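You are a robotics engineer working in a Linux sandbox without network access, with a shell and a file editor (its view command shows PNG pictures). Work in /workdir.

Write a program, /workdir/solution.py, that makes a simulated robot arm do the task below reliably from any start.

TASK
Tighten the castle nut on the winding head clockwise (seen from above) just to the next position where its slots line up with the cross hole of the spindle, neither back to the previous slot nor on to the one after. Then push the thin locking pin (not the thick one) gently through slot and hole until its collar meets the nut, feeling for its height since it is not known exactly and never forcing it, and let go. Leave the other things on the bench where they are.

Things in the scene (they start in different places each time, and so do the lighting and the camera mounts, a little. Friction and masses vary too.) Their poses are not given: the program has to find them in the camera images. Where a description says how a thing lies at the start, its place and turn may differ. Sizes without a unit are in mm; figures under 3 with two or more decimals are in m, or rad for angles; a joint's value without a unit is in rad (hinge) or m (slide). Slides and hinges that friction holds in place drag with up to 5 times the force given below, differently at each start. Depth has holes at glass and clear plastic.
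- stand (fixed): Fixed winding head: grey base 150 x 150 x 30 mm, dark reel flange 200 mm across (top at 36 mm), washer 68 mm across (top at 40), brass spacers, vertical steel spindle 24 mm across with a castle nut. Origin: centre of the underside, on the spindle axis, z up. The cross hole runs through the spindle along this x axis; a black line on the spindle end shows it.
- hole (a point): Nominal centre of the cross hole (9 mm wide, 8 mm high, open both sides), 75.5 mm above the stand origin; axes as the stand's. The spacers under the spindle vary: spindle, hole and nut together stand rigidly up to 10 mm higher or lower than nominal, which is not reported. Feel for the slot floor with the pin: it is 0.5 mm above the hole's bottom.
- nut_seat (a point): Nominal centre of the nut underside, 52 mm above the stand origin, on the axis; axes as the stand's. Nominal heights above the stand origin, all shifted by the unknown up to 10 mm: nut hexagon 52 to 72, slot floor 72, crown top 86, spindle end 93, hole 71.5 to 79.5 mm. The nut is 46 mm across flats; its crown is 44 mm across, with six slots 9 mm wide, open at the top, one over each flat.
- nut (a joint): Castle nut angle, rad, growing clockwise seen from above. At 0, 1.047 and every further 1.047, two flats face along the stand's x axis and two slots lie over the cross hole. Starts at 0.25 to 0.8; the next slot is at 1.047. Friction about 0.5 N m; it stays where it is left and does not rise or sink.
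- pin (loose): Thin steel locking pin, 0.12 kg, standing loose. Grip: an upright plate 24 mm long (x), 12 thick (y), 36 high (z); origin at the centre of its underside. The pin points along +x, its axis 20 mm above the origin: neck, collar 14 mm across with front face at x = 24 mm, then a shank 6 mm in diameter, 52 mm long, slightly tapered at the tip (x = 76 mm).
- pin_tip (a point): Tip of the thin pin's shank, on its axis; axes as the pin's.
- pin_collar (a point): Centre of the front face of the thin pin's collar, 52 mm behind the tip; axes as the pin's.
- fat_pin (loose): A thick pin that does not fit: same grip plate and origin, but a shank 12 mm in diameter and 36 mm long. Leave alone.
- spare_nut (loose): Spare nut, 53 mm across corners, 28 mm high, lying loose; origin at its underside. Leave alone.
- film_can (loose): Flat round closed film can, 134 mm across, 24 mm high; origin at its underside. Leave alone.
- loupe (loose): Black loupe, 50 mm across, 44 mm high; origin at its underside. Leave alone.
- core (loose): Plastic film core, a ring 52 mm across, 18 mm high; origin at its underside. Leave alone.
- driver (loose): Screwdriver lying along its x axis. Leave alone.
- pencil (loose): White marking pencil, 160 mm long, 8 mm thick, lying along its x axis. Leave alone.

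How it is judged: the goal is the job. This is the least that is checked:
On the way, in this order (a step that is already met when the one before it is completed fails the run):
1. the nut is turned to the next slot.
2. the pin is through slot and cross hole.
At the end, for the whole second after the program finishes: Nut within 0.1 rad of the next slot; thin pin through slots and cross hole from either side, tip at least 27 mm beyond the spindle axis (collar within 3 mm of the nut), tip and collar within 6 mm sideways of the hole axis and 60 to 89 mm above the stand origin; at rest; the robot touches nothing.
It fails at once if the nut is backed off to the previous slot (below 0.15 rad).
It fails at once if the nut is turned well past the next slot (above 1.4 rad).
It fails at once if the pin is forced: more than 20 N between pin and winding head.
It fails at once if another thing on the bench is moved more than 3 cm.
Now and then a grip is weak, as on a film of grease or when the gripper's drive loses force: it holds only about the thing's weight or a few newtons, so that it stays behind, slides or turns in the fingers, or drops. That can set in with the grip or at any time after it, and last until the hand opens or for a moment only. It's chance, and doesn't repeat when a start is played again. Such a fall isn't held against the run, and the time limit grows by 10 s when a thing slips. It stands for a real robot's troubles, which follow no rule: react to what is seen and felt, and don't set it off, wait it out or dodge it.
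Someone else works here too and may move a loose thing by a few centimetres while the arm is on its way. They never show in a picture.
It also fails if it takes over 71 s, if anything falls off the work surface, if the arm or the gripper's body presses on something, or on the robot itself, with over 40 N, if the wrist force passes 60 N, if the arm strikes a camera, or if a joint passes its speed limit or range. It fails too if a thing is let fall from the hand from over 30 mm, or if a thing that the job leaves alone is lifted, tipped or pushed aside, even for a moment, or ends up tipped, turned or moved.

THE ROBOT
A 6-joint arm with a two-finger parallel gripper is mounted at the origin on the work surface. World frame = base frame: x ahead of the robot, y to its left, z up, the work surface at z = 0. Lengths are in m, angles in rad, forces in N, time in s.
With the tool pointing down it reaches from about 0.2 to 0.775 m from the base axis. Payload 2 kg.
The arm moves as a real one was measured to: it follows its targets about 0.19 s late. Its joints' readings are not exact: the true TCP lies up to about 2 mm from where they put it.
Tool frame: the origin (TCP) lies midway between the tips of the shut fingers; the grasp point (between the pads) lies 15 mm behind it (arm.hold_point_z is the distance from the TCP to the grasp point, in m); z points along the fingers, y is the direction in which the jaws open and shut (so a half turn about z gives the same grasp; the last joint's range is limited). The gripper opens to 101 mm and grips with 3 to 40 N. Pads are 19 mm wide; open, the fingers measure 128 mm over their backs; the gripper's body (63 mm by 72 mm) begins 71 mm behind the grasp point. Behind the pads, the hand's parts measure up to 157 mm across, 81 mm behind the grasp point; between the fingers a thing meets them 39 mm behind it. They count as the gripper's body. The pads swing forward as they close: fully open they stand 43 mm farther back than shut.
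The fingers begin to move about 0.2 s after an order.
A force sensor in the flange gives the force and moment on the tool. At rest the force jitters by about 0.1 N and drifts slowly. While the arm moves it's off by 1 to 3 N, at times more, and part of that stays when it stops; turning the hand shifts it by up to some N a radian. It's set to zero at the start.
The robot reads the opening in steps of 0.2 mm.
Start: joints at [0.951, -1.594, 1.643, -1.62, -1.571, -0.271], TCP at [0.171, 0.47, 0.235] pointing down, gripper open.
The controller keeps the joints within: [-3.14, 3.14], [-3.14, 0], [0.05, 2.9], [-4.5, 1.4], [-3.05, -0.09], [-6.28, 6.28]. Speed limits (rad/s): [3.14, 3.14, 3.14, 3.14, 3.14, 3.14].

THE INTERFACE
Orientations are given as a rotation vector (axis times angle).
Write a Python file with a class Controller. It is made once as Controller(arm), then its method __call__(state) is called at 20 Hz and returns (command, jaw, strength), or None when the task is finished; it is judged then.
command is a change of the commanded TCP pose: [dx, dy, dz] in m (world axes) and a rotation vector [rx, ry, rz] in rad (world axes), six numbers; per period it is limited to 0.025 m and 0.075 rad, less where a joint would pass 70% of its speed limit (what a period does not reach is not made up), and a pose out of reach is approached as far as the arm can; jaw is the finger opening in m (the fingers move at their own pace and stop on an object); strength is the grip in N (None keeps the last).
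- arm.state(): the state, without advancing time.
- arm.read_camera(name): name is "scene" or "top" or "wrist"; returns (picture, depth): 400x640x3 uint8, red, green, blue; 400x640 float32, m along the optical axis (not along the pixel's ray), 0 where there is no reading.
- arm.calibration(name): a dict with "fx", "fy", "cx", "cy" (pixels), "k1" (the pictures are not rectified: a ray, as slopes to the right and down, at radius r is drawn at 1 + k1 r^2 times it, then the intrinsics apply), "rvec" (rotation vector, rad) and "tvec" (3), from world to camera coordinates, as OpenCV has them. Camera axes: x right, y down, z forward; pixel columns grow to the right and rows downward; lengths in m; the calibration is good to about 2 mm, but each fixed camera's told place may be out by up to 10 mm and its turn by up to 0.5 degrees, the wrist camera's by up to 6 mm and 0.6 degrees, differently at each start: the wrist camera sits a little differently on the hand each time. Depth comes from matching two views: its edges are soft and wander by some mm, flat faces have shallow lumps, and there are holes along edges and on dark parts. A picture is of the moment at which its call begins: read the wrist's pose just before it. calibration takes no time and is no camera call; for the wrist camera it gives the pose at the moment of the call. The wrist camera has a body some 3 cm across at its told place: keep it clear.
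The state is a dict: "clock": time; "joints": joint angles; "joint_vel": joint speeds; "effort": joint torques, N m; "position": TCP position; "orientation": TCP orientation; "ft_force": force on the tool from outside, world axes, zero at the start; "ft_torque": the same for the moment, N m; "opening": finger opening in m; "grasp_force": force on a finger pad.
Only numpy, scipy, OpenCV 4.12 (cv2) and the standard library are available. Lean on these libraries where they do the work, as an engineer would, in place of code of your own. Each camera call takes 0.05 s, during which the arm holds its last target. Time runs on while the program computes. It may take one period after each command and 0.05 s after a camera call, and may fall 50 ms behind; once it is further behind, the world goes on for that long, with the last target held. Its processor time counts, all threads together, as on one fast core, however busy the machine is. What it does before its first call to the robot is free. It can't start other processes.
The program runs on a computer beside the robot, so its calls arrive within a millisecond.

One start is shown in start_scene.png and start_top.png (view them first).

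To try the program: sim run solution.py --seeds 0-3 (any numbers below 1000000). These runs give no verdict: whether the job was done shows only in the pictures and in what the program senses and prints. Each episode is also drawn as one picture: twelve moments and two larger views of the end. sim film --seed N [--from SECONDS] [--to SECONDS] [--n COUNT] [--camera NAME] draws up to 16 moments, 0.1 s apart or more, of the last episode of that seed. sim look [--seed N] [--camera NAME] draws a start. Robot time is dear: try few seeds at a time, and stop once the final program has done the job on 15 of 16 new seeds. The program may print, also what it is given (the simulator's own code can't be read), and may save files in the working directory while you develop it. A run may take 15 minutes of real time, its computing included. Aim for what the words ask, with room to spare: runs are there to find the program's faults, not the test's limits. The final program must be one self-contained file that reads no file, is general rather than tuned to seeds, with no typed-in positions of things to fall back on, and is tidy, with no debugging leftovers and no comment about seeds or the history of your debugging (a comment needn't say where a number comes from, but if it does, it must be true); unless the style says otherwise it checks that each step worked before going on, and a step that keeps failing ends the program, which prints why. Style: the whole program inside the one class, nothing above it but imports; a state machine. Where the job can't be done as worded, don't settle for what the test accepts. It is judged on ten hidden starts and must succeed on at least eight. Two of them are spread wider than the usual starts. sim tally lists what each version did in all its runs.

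View /workdir/start_scene.png

View /workdir/start_top.png

```bash
cd /workdir; ls -la; sim --help; sim run --help; sim film --help; sim look --help; python3 -c "import sys,numpy,scipy,cv2;print(sys.version,numpy.__version__,scipy.__version__,cv2.__version__)"; nproc
```

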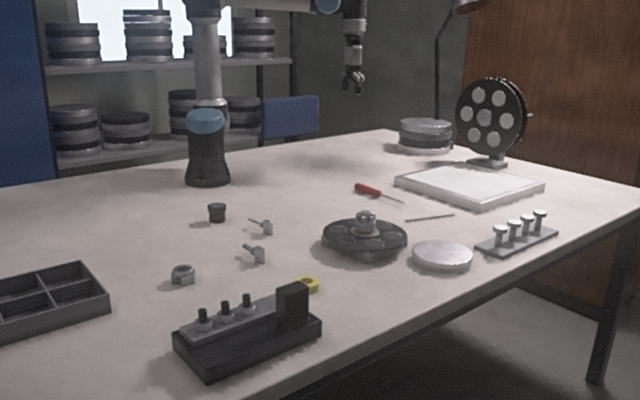

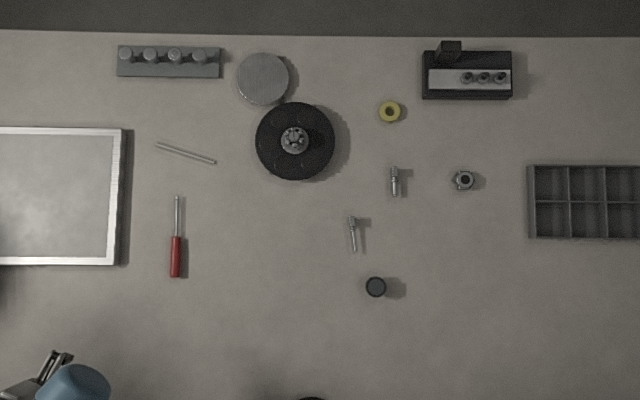

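```text
total 652
drwxr-xr-x  3 agent agent   4096 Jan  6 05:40 .
drwxr-xr-x 23 root  root    4096 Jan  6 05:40 ..
drwxr-xr-x  2 agent agent   4096 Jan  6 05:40 pics
-rw-r--r--  1 agent agent 344053 Jan  1  1970 start_scene.png
-rw-r--r--  1 agent agent 309204 Jan  1  1970 start_top.png
usage: sim [-h] {run,look,film,tally} ...

positional arguments:
  {run,look,film,tally}

options:
  -h, --help            show this help message and exit
usage: sim run [-h] [--seeds SEEDS] [--film] program

positional arguments:
  program

options:
  -h, --help     show this help message and exit
  --seeds SEEDS
  --film
usage: sim film [-h] [--seed SEED] [--from START] [--to STOP] [--n N]
                [--camera CAMERA]

options:
  -h, --help       show this help message and exit
  --seed SEED
  --from START
  --to STOP
  --n N
  --camera CAMERA
usage: sim look [-h] [--seed SEED] [--camera CAMERA]

options:
  -h, --help       show this help message and exit
  --seed SEED
  --camera CAMERA
3.13.15 (main, Aug  5 2026, 12:25:43) [GCC 15.3.0] 2.3.5 1.16.1 4.12.0
4
```

```bash
cd /workdir; sim look --seed 1 --camera wrist; sim look --seed 1 --camera top; sim look --seed 2 --camera top; sim look --seed 3 --camera top;sim look --seed 4 --camera top; sim look --seed 5 --camera top; ls pics; sim tally
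cat > probe0.py <<'E'
import numpy as np, pickle
class Controller:
    def __init__(s,arm):
        s.arm=arm
        print([a for a in dir(arm) if not a.startswith('_')], arm.hold_point_z)
    def __call__(s,st):
        print(st)
        d={'st':st}
        for n in ['scene','top','wrist']:
            d[n]=(s.arm.read_camera(n),s.arm.calibration(n)); print(n,d[n][1])
        pickle.dump(d,open('d0.pkl','wb'))
        return None
E
sim run probe0.py --seeds 1
```

```text
picture: /workdir/pics/look_1.png
picture: /workdir/pics/look_2.png
picture: /workdir/pics/look_3.png
picture: /workdir/pics/look_4.png
picture: /workdir/pics/look_5.png
picture: /workdir/pics/look_6.png
look_1.png
look_2.png
look_3.png
look_4.png
look_5.png
look_6.png
no runs yet
seed 1: ran (1.45 s)
  peaks (forces smoothed over 0.04 s; joint_speed as a share of its limit): {'wrist_N': 0.04, 'joint_speed': 0.0}
  printed:
    ['PlanningError', 'calibration', 'hold_point_z', 'read_camera', 'state'] 0.015
    {'clock': 0.0, 'joints': array([ 0.9507  , -1.593888,  1.6434  , -1.620312, -1.5708  , -0.271296]), 'joint_vel': array([-2.33156517e-04,  9.32956121e-05, -1.06225572e-03,  8.51025024e-04,
            1.20782166e-04,  8.19016919e-04]), 'effort': array([  0.0584819 , -21.35752487, -22.47862261,  -2.4500461 ,
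             0.0465766 ,   0.05187782]), 'position': array([0.17087569, 0.4698931 , 0.23498929]), 'orientation': array([2.57320096e+00, 1.80228387e+00, 7.36267939e-06]), 'ft_force': array([0., 0., 0.]), 'ft_torque': array([0.007306  , 0.00487038, 0.00275298]), 'grasp_force': 0.0, 'opening': 0.100776}
    scene {'fx': 525.3926334359998, 'fy': 525.3926334359998, 'cx': 315.22633502255024, 'cy': 206.20193658082027, 'k1': -0.05090463301484146, 'rvec': array([ 1.77299241,  0.84338519, -0.5763792 ]), 'tvec': array([-0.36184119, -0.09040021,  1.71388292])}
    top {'fx': 489.9874823179779, 'fy': 489.9874823179779, 'cx': 317.75201072201486, 'cy': 193.60222226713077, 'k1': 0.0457117470667413, 'rvec': array([ 2.12557284, -2.16915788,  0.14369858]), 'tvec': array([0.02546291, 0.55560623, 1.15487359])}
    wrist {'fx': 298.96967244200175, 'fy': 298.96967244200175, 'cx': 320.98282056617575, 'cy': 195.740692280668, 'k1': -0.010975813715820725, 'rvec': array([-2.68816393,  0.47559003,  0.09843693]), 'tvec': array([-0.01142274,  0.37726045,  0.61308556])}
1 run
```

```bash
cd /workdir; cat > mont.py <<'E'
import cv2,sys,numpy as np
ims=[cv2.imread(f) for f in sys.argv[2:]]
if len(ims)%2: ims.append(ims[0]*0)
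cv2.imwrite(sys.argv[1],np.vstack([np.hstack(ims[i:i+2]) for i in range(0,len(ims),2)]))
E
python3 mont.py m.png pics/look_[1-6].png; ls . pics
python3 -c "
import pickle,numpy as np
from scipy.spatial.transform import Rotation as R
d=pickle.load(open('d0.pkl','rb'));st=d['st'];Rt=R.from_rotvec(st['orientation']).as_matrix()
for n in ['scene','top','wrist']:
  c=d[n][1];Rc=R.from_rotvec(c['rvec']).as_matrix();p=-Rc.T@c['tvec'];print(n,p,Rc[2])
print(Rt.T@(p-st['position']));print(Rt.T@Rc.T);print(Rt)
"
```

View /workdir/m.png

```text
.:
d0.pkl
m.png
mont.py
pics
probe0.py
start_scene.png
start_top.png

pics:
look_1.png
look_2.png
look_3.png
look_4.png
look_5.png
look_6.png
scene [ 1.49263988 -0.7702813   0.50516219] [-0.72223927  0.60114005 -0.3420542 ]
top [0.39131648 0.01016456 1.2205932 ] [ 0.13799711  0.003366   -0.99042691]
wrist [0.21344696 0.55323128 0.4082957 ] [-0.13736833 -0.38014789 -0.91466799]
[ 0.09286989  0.01152601 -0.17330612]
[[-1.12035200e-03 -9.14666641e-01 -4.04207473e-01]
 [ 9.99998400e-01 -1.58846929e-03  8.22769694e-04]
 [-1.39463115e-03 -4.04205904e-01  9.14666957e-01]]
[[ 3.41770621e-01  9.39783402e-01  5.12388618e-06]
 [ 9.39783402e-01 -3.41770621e-01  8.54787620e-07]
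 [ 2.55450898e-06  4.52320189e-06 -1.00000000e+00]]
```

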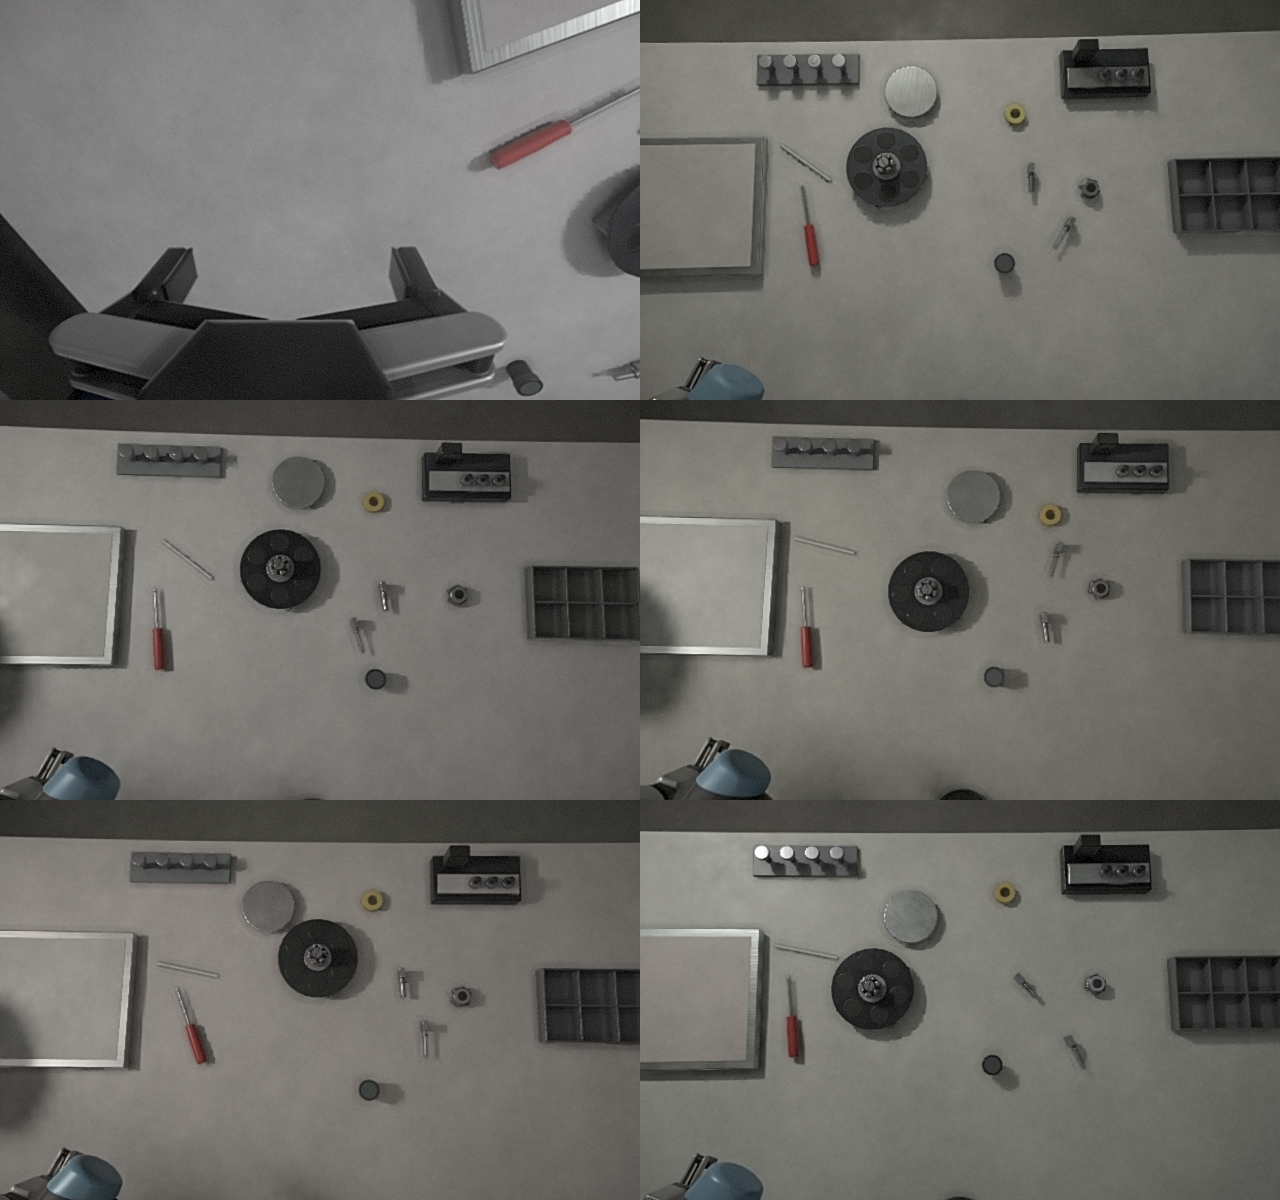

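```bash
cd /workdir; cat > util.py <<'E'
import pickle,numpy as np,cv2
from scipy.spatial.transform import Rotation as R
def cloud(dep,c):
    v,u=np.mgrid[:400,:640]
    xd=(u-c['cx'])/c['fx'];yd=(v-c['cy'])/c['fy'];x,y=xd,yd
    for _ in range(5):
        f=1+c['k1']*(x*x+y*y);x=xd/f;y=yd/f
    P=np.dstack([x*dep,y*dep,dep]);Rc=R.from_rotvec(c['rvec']).as_matrix()
    return (P-c['tvec'])@Rc
def hm(dep,c,lo=-.01,hi=.1):
    z=cloud(dep,c)[...,2];im=cv2.applyColorMap(np.clip((z-lo)/(hi-lo)*255,0,255).astype('u1'),cv2.COLORMAP_TURBO);im[dep==0]=0;return im
E
python3 -c "
from util import *
d=pickle.load(open('d0.pkl','rb'))
o=[]
for n in ['top','wrist','scene']:
  (im,dep),c=d[n];o.append(np.hstack([im[...,::-1],hm(dep,c,-.02,.06)]))
cv2.imwrite('m.png',np.vstack(o))
(im,dep),c=d['top'];P=cloud(dep,c)
for u,v in [(246,167),(392,178),(426,230),(270,90),(300,300),(200,300),(500,300)]:print(P[v,u])
"
```

View /workdir/m.png

```text
[0.61818823 0.18328086 0.07571618]
[ 0.59442019 -0.17114187  0.01654339]
[ 0.46388288 -0.24934874  0.01360865]
[0.82587875 0.13006122 0.02358166]
[ 0.30026864  0.06293827 -0.00412911]
[0.30615064 0.30529234 0.00299438]
[ 0.2925495  -0.42161944 -0.00226901]
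```

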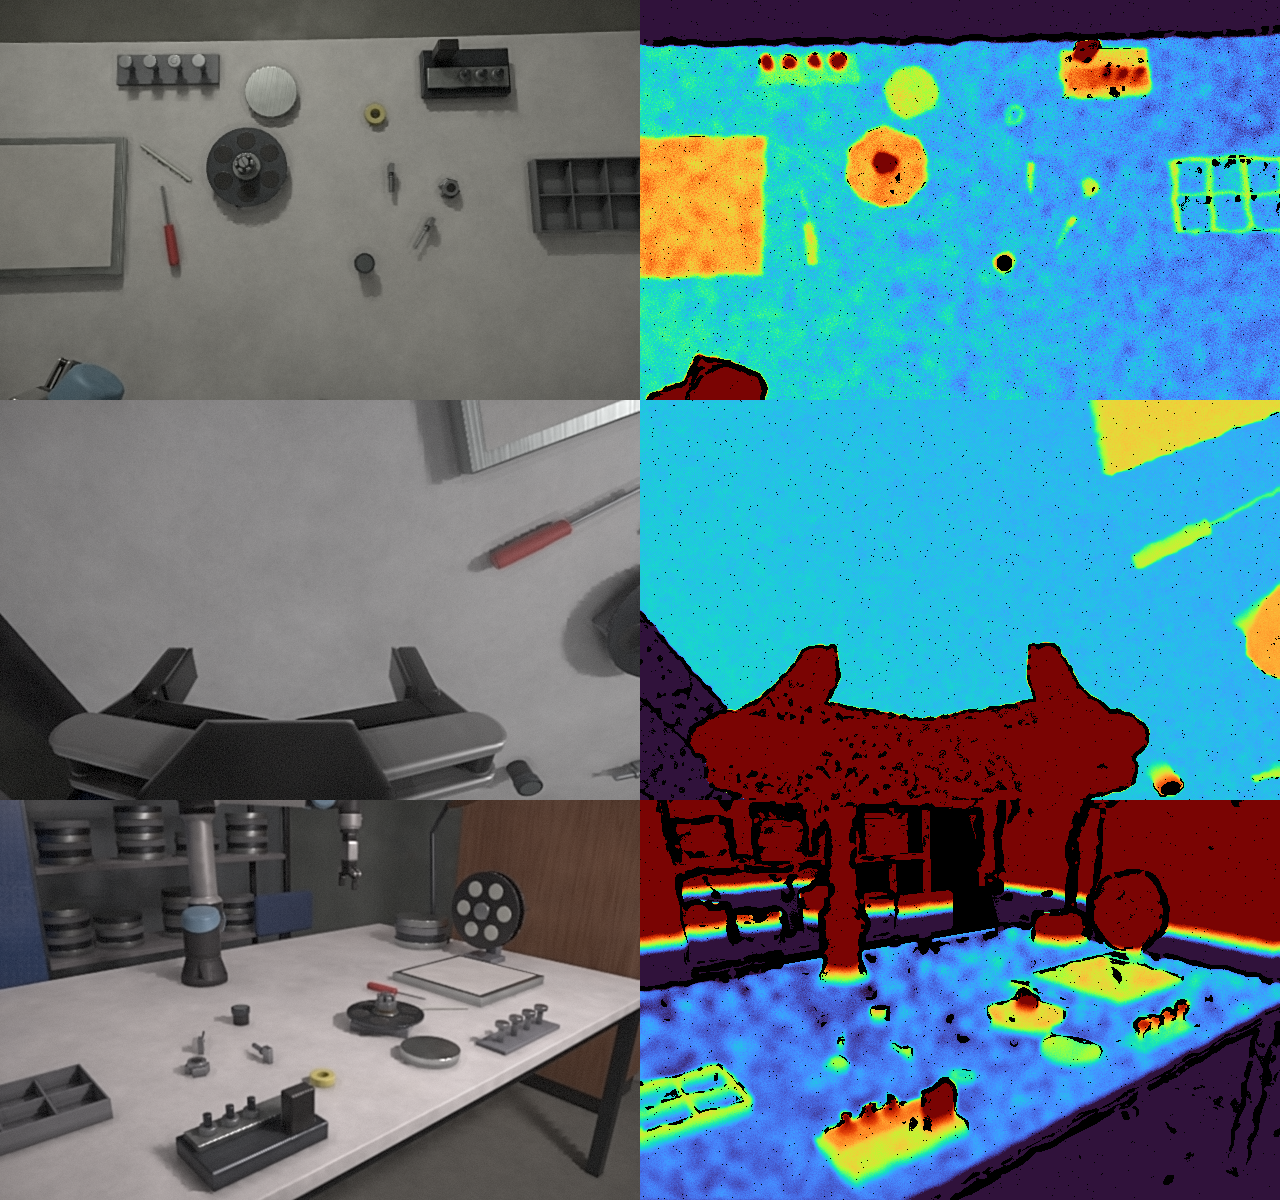

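```bash
cd /workdir; cat > probe1.py <<'E'
import numpy as np, pickle, cv2
from scipy.spatial.transform import Rotation as R
def cloud(dep,c):
    v,u=np.mgrid[:400,:640]
    xd=(u-c['cx'])/c['fx'];yd=(v-c['cy'])/c['fy'];x,y=xd,yd
    for _ in range(3):
        f=1+c['k1']*(x*x+y*y);x=xd/f;y=yd/f
    P=np.dstack([x*dep,y*dep,dep]);Rc=R.from_rotvec(c['rvec']).as_matrix()
    return (P-c['tvec'])@Rc
def down(y): return R.from_euler('z',y)*R.from_euler('x',np.pi)
class Controller:
    def __init__(s,arm):
        s.arm=arm;s.g=s.run();s.shots=[];s.log=[];s.jaw=.1
    def __call__(s,st):
        s.st=st
        s.log.append((st,getattr(s,'p',None),getattr(s,'yaw',None)))
        try: c=next(s.g)
        except StopIteration:
            pickle.dump((s.shots,s.log),open('p1_%d.pkl'%(abs(s.c[0])*1e4),'wb'));return None
        return c,s.jaw,20
    def go(s,p,yaw,v=.35,w=1.4,wait=10):
        p=np.array(p);p0=s.p.copy();y0=s.yaw
        n=int(max(np.linalg.norm(p-p0)/v,abs(yaw-y0)/w,.3)*1.5*20)+1
        for i in range(1,n+1):
            u=i/n;u=u*u*(3-2*u);q=p0+u*(p-p0);y=y0+u*(yaw-y0)
            c=np.r_[q-s.p,0,0,y-s.yaw];s.p=q;s.yaw=y;yield c
        for i in range(wait): yield np.zeros(6)
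    def snap(s,n,tag):
        st=s.arm.state();c=s.arm.calibration(n);im,dep=s.arm.read_camera(n);s.shots.append(dict(tag=tag,st=st,c=c,im=im,dep=dep));return im,dep,c
    def run(s):
        s.p=s.st['position'].copy();M=R.from_rotvec(s.st['orientation']).as_matrix();s.yaw=np.arctan2(M[1,0],M[0,0])
        im,dep,c=s.snap('top','top');P=cloud(dep,c)
        m=(P[...,2]>.06)&(P[...,2]<.11)&(abs(P[...,0]-.58)<.15)&(abs(P[...,1]-.1)<.25)&(dep>0)
        s.c=c=np.median(P[m],0);print(c)
        for yaw,z,off in [(.8,.15,.09),(0,.115,.09),(0,.115,.0),(-1.2,.115,.09),(-2.4,.115,.09)]:
            yield from s.go([c[0]-off*np.cos(yaw),c[1]-off*np.sin(yaw),z],yaw);s.snap('wrist','nut')
        s.jaw=0.012
        yield from s.go([.56,-.2,.2],-3.14);s.snap('wrist','pins')
        s.jaw=.05
        yield from s.go([.66,-.19,.09],-3.14);s.snap('wrist','pins')
        yield from s.go([.52,-.22,.09],-3.14);s.snap('wrist','pins')
E
sim run probe1.py --seeds 1,3,5 || true; ls
```

```text
seed 1: ran (15.4 s)
  peaks (forces smoothed over 0.04 s; joint_speed as a share of its limit): {'wrist_N': 1.32, 'joint_speed': 0.47}
  printed:
    [0.62718834 0.18874651 0.07379484]
seed 3: ran (15.05 s)
  peaks (forces smoothed over 0.04 s; joint_speed as a share of its limit): {'wrist_N': 1.32, 'joint_speed': 0.48}; upsets: ['pin was moved 25 mm at 10.0 s']
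  printed:
    [0.55133372 0.09299688 0.07562768]
seed 5: ran (15.2 s)
  peaks (forces smoothed over 0.04 s; joint_speed as a share of its limit): {'wrist_N': 1.31, 'joint_speed': 0.48}
  printed:
    [0.56776634 0.20162376 0.07170928]
seed 1 drawn, picture: /workdir/pics/film_4_1.png
seed 3 drawn, picture: /workdir/pics/film_4_3.png
seed 5 drawn, picture: /workdir/pics/film_4_5.png
3 run
d0.pkl
m.png
mont.py
p1_5513.pkl
p1_5677.pkl
p1_6271.pkl
pics
probe0.py
probe1.py
start_scene.png
start_top.png
util.py
```

```bash
cd /workdir; python3 -c "
from util import *
sh,log=pickle.load(open('p1_6271.pkl','rb'))
o=[]
for s in [sh[i] for i in (2,3,6,7)]:
  o.append(np.hstack([s['im'][...,::-1],hm(s['dep'],s['c'],-.01,.11)]))
cv2.imwrite('m.png',np.vstack(o))
o=[]
for f in ['6271','5513','5677']:
  sh,log=pickle.load(open('p1_%s.pkl'%f,'rb'))
  o.append(np.hstack([cv2.resize(s['im'][10:130,240:360,::-1],None,fx=3,fy=3,interpolation=cv2.INTER_CUBIC) for s in [sh[2],sh[4],sh[5]]]+[cv2.resize(hm(sh[2]['dep'],sh[2]['c'],.05,.11)[10:130,240:360],None,fx=3,fy=3)]))
cv2.imwrite('m2.png',np.vstack(o))
"
```

View /workdir/m.png

View /workdir/m2.png

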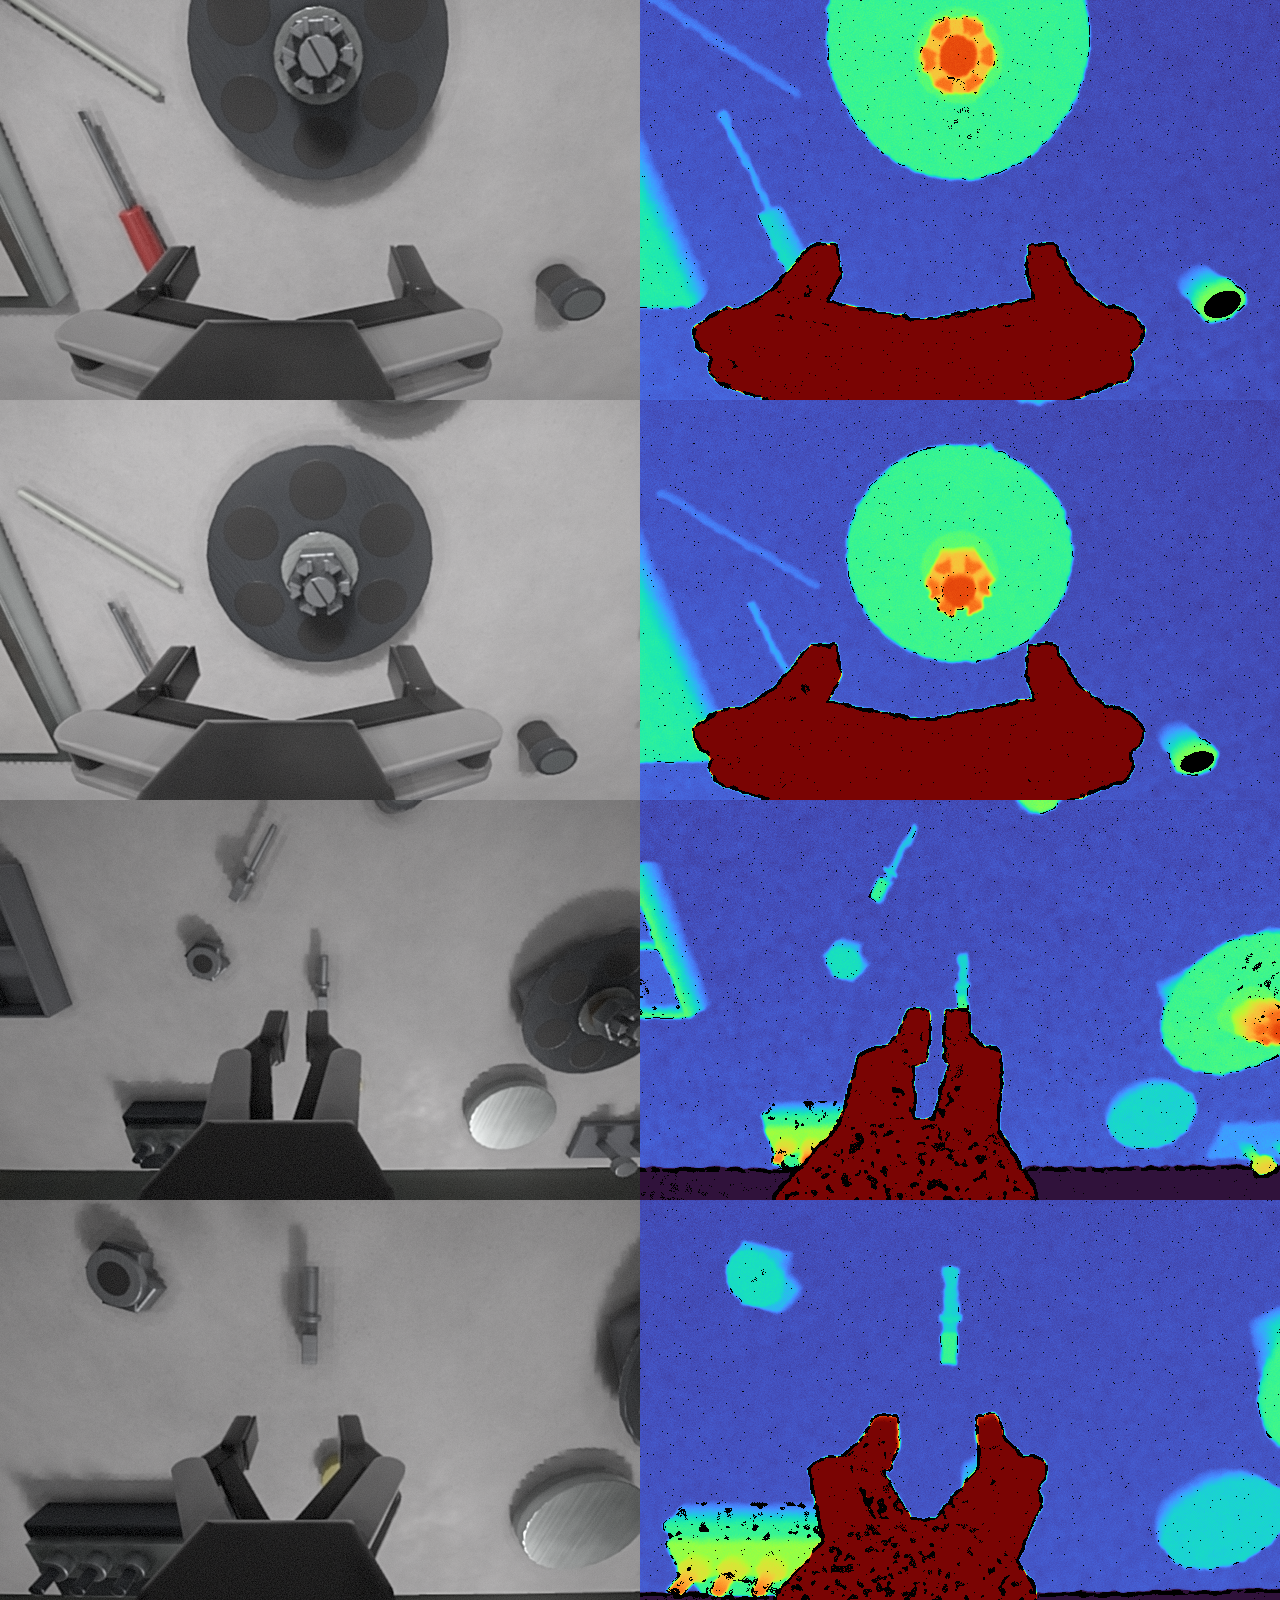

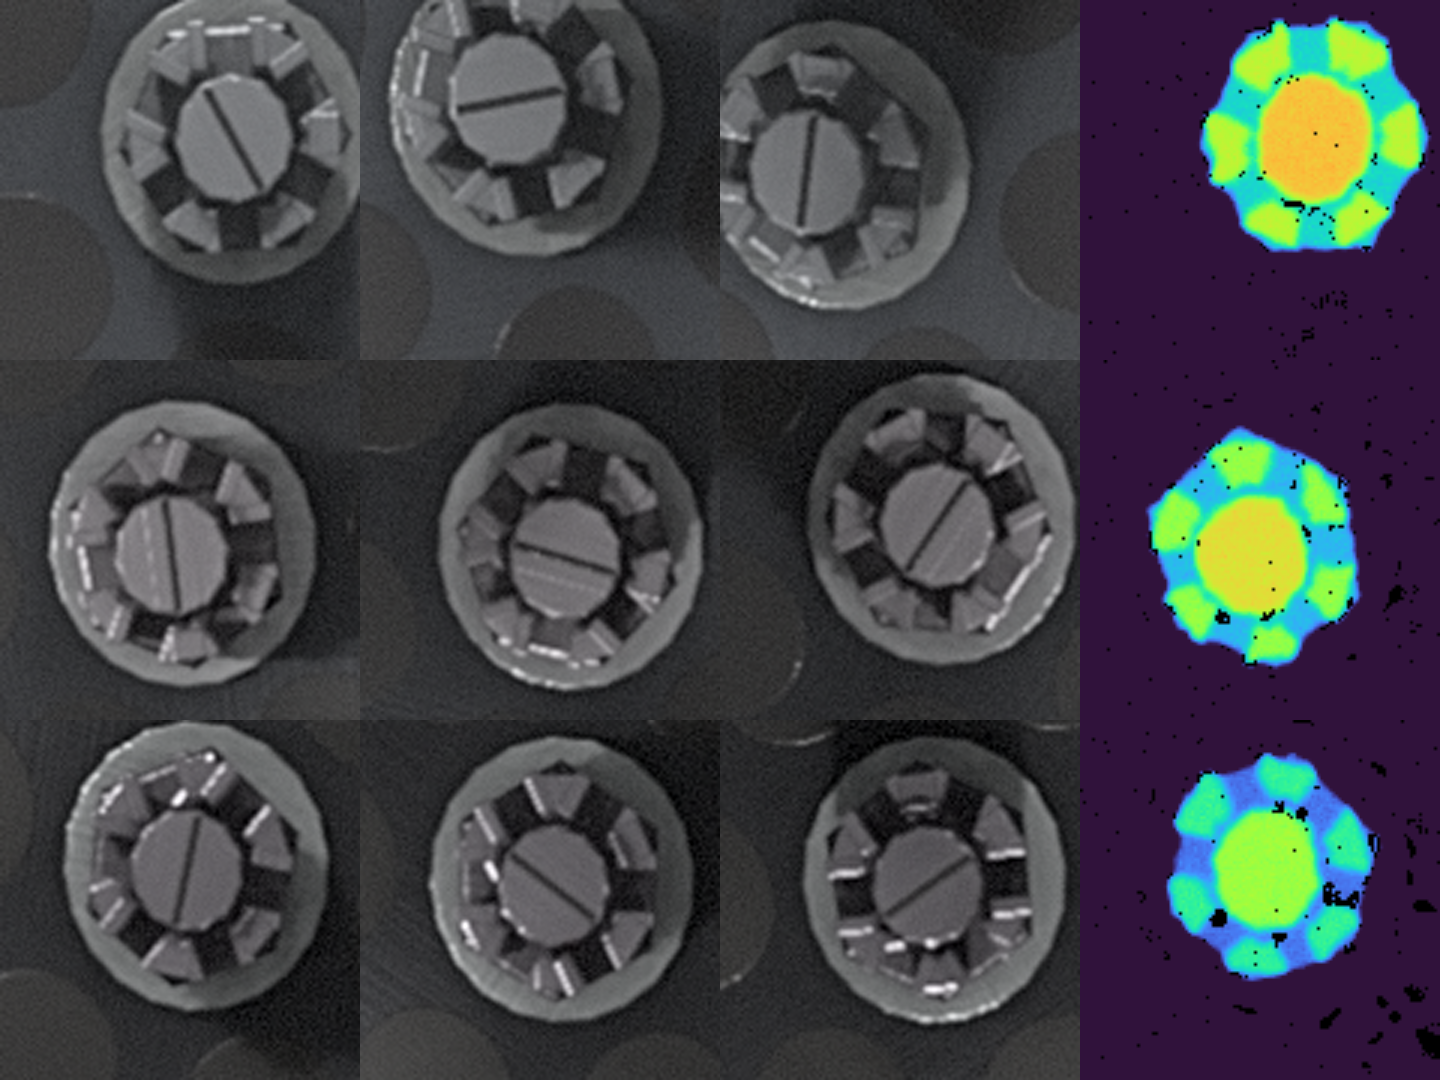

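```bash
cd /workdir; cat > v1.py <<'E'
from util import *
from scipy import ndimage as ndi, optimize as opt
import time
def proj(P,c):
    q=P@R.from_rotvec(c['rvec']).as_matrix().T+c['tvec'];xy=q[...,:2]/q[...,2:]
    xy=xy*(1+c['k1']*(xy**2).sum(-1,keepdims=True));return xy*[c['fx'],c['fy']]+[c['cx'],c['cy']]
def ortho(im,c,ctr,half,res):
    a=np.arange(-half,half+res/2,res);X,Y=np.meshgrid(a,a)
    uv=proj(np.dstack([X+ctr[0],Y+ctr[1],0*X+ctr[2]]),c).astype('f4')
    return cv2.remap(im,uv[...,0],uv[...,1],cv2.INTER_CUBIC)
if __name__=='__main__':
  rows=[]
  for f in ['6271','5513','5677']:
    sh,log=pickle.load(open('p1_%s.pkl'%f,'rb'));row=[];row2=[]
    for s in sh[1:]:
        P=cloud(s['dep'],s['c']);ok=s['dep']>0
        T=P[ok&(abs(P[...,2])<.012)][::5]
        for t in (.004,.002,.0015):
            A=np.c_[T[:,:2]-s['st']['position'][:2],np.ones(len(T))];w=np.linalg.lstsq(A,T[:,2],rcond=None)[0];r=T[:,2]-A@w;T=T[abs(r)<t]
        Rt=R.from_rotvec(s['st']['orientation']).as_matrix()
        print(f,s['tag'],'tilt(tool)',np.round(Rt[:2,:2].T@w[:2],4),'z0 %.4f sd %.4f'%(w[2],r.std()),end=' ')
        if s['tag']!='nut':print();continue
        m=ok&(P[...,2]>.06)&(P[...,2]<.11)&(np.linalg.norm(P[...,:2]-log[-1][0]['position'][:2]*0-sh[3]['st']['position'][:2],axis=-1)<.045)
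        Q=P[m];zt=np.percentile(Q[:,2],90);Q=Q[Q[:,2]>zt-.003];ctr=np.median(Q,0)
        h=P[...,2]-((P[...,:2]-s['st']['position'][:2])@w[:2]+w[2]);rr=np.linalg.norm(P[...,:2]-ctr[:2],axis=-1)
        print(ctr.round(4),'h %.4f flange %.4f'%(np.median(h[m&(rr<.009)&(P[...,2]>zt-.003)]),np.median(h[ok&(rr>.05)&(rr<.08)&(h>.025)])))
        row.append(ortho(s['im'][...,::-1],s['c'],ctr-[0,0,.007],.03,.0002))
    rows.append(np.hstack(row))
  cv2.imwrite('m.png',cv2.convertScaleAbs(np.vstack(rows),alpha=1.6))
  import sys
  for st,p,y in log[20:100:3]: print(round(st['clock'],2),((st['position']-p)*1e3).round(2),st['ft_force'].round(2),st['ft_torque'].round(3))
E
python3 v1.py
```

View /workdir/m.png

```text
6271 nut tilt(tool) [-0.0023 -0.0035] z0 0.0005 sd 0.0008 [0.6319 0.177  0.0893] h 0.0891 flange 0.2482
6271 nut tilt(tool) [-0.0044 -0.0038] z0 0.0005 sd 0.0007 [0.6345 0.1793 0.0891] h 0.0892 flange 0.0362
6271 nut tilt(tool) [-0.0042 -0.0038] z0 0.0005 sd 0.0007 [0.6362 0.1791 0.0893] h 0.0890 flange 0.0370
6271 nut tilt(tool) [-0.0061 -0.0015] z0 0.0005 sd 0.0007 [0.6389 0.1777 0.0889] h 0.0892 flange 0.0362
6271 nut tilt(tool) [-0.0047  0.0007] z0 0.0006 sd 0.0007 [0.6396 0.1733 0.0892] h 0.0892 flange 0.0367
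6271 pins tilt(tool) [-0.0046  0.0007] z0 0.0006 sd 0.0008 
6271 pins tilt(tool) [-0.0044  0.0007] z0 0.0005 sd 0.0007 
6271 pins tilt(tool) [-0.0046  0.0007] z0 0.0005 sd 0.0007 
5513 nut tilt(tool) [-0.0022 -0.0053] z0 0.0014 sd 0.0008 [0.5481 0.098  0.0858] h 0.0849 flange 0.2498
5513 nut tilt(tool) [-0.0044 -0.0057] z0 0.0014 sd 0.0007 [0.5479 0.0962 0.0857] h 0.0848 flange 0.2146
5513 nut tilt(tool) [-0.0043 -0.0058] z0 0.0014 sd 0.0007 [0.5495 0.0961 0.086 ] h 0.0847 flange 0.1637
5513 nut tilt(tool) [-0.0064 -0.0034] z0 0.0014 sd 0.0007 [0.5469 0.0953 0.0855] h 0.0848 flange 0.2123
5513 nut tilt(tool) [-0.0051 -0.0014] z0 0.0014 sd 0.0007 [0.5451 0.0959 0.0855] h 0.0848 flange 0.0371
5513 pins tilt(tool) [-0.0049 -0.0012] z0 0.0013 sd 0.0008 
5513 pins tilt(tool) [-0.0049 -0.0012] z0 0.0014 sd 0.0007 
5513 pins tilt(tool) [-0.005  -0.0011] z0 0.0014 sd 0.0007 
5677 nut tilt(tool) [0.0005 0.0007] z0 -0.0043 sd 0.0008 [0.5741 0.2067 0.0797] h 0.0841 flange 0.0369
5677 nut tilt(tool) [-0.0017  0.0005] z0 -0.0042 sd 0.0007 [0.5735 0.202  0.0795] h 0.0840 flange 0.2146
5677 nut tilt(tool) [-0.0014  0.0004] z0 -0.0042 sd 0.0008 [0.574  0.2022 0.0797] h 0.0841 flange 0.0376
5677 nut tilt(tool) [-0.003   0.0029] z0 -0.0043 sd 0.0007 [0.568  0.1992 0.0795] h 0.0841 flange 0.2212
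5677 nut tilt(tool) [-0.0015  0.0049] z0 -0.0043 sd 0.0008 [0.5633 0.2029 0.0796] h 0.0841 flange 0.2208
5677 pins tilt(tool) [-0.0016  0.0049] z0 -0.0043 sd 0.0008 
5677 pins tilt(tool) [-0.0016  0.0049] z0 -0.0043 sd 0.0007 
5677 pins tilt(tool) [-0.0017  0.005 ] z0 -0.0043 sd 0.0007 
1.05 [-39.76  41.3   10.43] [-1.44 -0.03  0.32] [-0.005  0.027  0.02 ]
1.2 [-40.8   42.58  10.68] [-0.06  1.11  0.43] [ 0.034 -0.048 -0.016]
1.35 [-40.16  42.13  10.56] [-0.04  0.02 -0.4 ] [ 0.003 -0.021  0.002]
1.5 [-37.96  39.79   9.97] [-0.22 -0.3   0.  ] [ 0.004 -0.032 -0.005]
1.65 [-34.06  35.61   8.95] [ 0.94  0.6  -0.47] [-0.033 -0.057  0.007]
1.8 [-28.46  29.62   7.49] [ 1.18 -0.4  -0.41] [ 0.007 -0.119 -0.025]
1.95 [-21.11  21.88   5.54] [ 0.61 -0.4   0.49] [-0.057 -0.068  0.006]
2.1 [-12.05  12.4    3.11] [ 1.17 -0.54  0.49] [-0.048 -0.064 -0.011]
2.25 [-3.48  3.53  0.84] [ 0.3  -0.    0.26] [-0.029 -0.063 -0.006]
2.4 [-0.76  0.73  0.13] [ 1.05 -0.49  0.63] [-0.009 -0.068  0.001]
2.55 [-0.14  0.15  0.03] [0.82 0.22 0.61] [ 0.01  -0.033 -0.006]
2.75 [ 0.23 -0.57  0.29] [ 0.77 -0.08  0.46] [ 0.004 -0.036 -0.006]
2.9 [ 2.96 -6.89  3.75] [ 1.67 -0.49  0.37] [-0.042 -0.098 -0.005]
3.05 [  5.92 -13.85   7.47] [ 1.71 -1.21 -0.38] [-0.097 -0.125  0.031]
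3.2 [  7.61 -17.64   9.56] [ 2.92 -1.32  1.04] [-0.062 -0.153 -0.019]
3.35 [  7.55 -17.42   9.44] [ 2.76 -0.72  0.93] [-0.047 -0.132 -0.025]
3.5 [  5.64 -13.06   7.06] [ 2.43 -1.3  -0.66] [-0.042 -0.172 -0.045]
3.65 [ 2.22 -5.07  2.79] [ 2.7  -0.37 -0.79] [-0.029 -0.161 -0.058]
3.8 [ 0.46 -1.15  0.59] [ 3.05 -2.07  0.13] [-0.093 -0.166 -0.048]
3.95 [ 0.09 -0.24  0.12] [ 2.47 -1.78  0.39] [-0.093 -0.15  -0.049]
4.1 [ 0.02 -0.05  0.01] [ 2.91 -1.82  0.82] [-0.09  -0.168 -0.059]
4.3 [-1.768e+01 -1.000e-02 -4.000e-02] [ 1.11 -1.64  0.59] [-0.095  0.006 -0.048]
4.45 [-38.87   0.13   0.4 ] [1.88 0.13 0.87] [-0.018 -0.004 -0.067]
4.6 [-35.28   0.14   0.61] [ 3.1  -1.04 -0.03] [-0.089 -0.2   -0.045]
4.75 [-11.28  -0.     0.18] [ 3.32 -0.26  0.21] [-0.054 -0.305 -0.053]
4.9 [-2.47 -0.06 -0.03] [ 2.59 -0.81 -0.33] [-0.077 -0.202 -0.047]
5.05 [-0.49 -0.02 -0.05] [ 2.24 -0.59  0.18] [-0.021 -0.141 -0.072]
```

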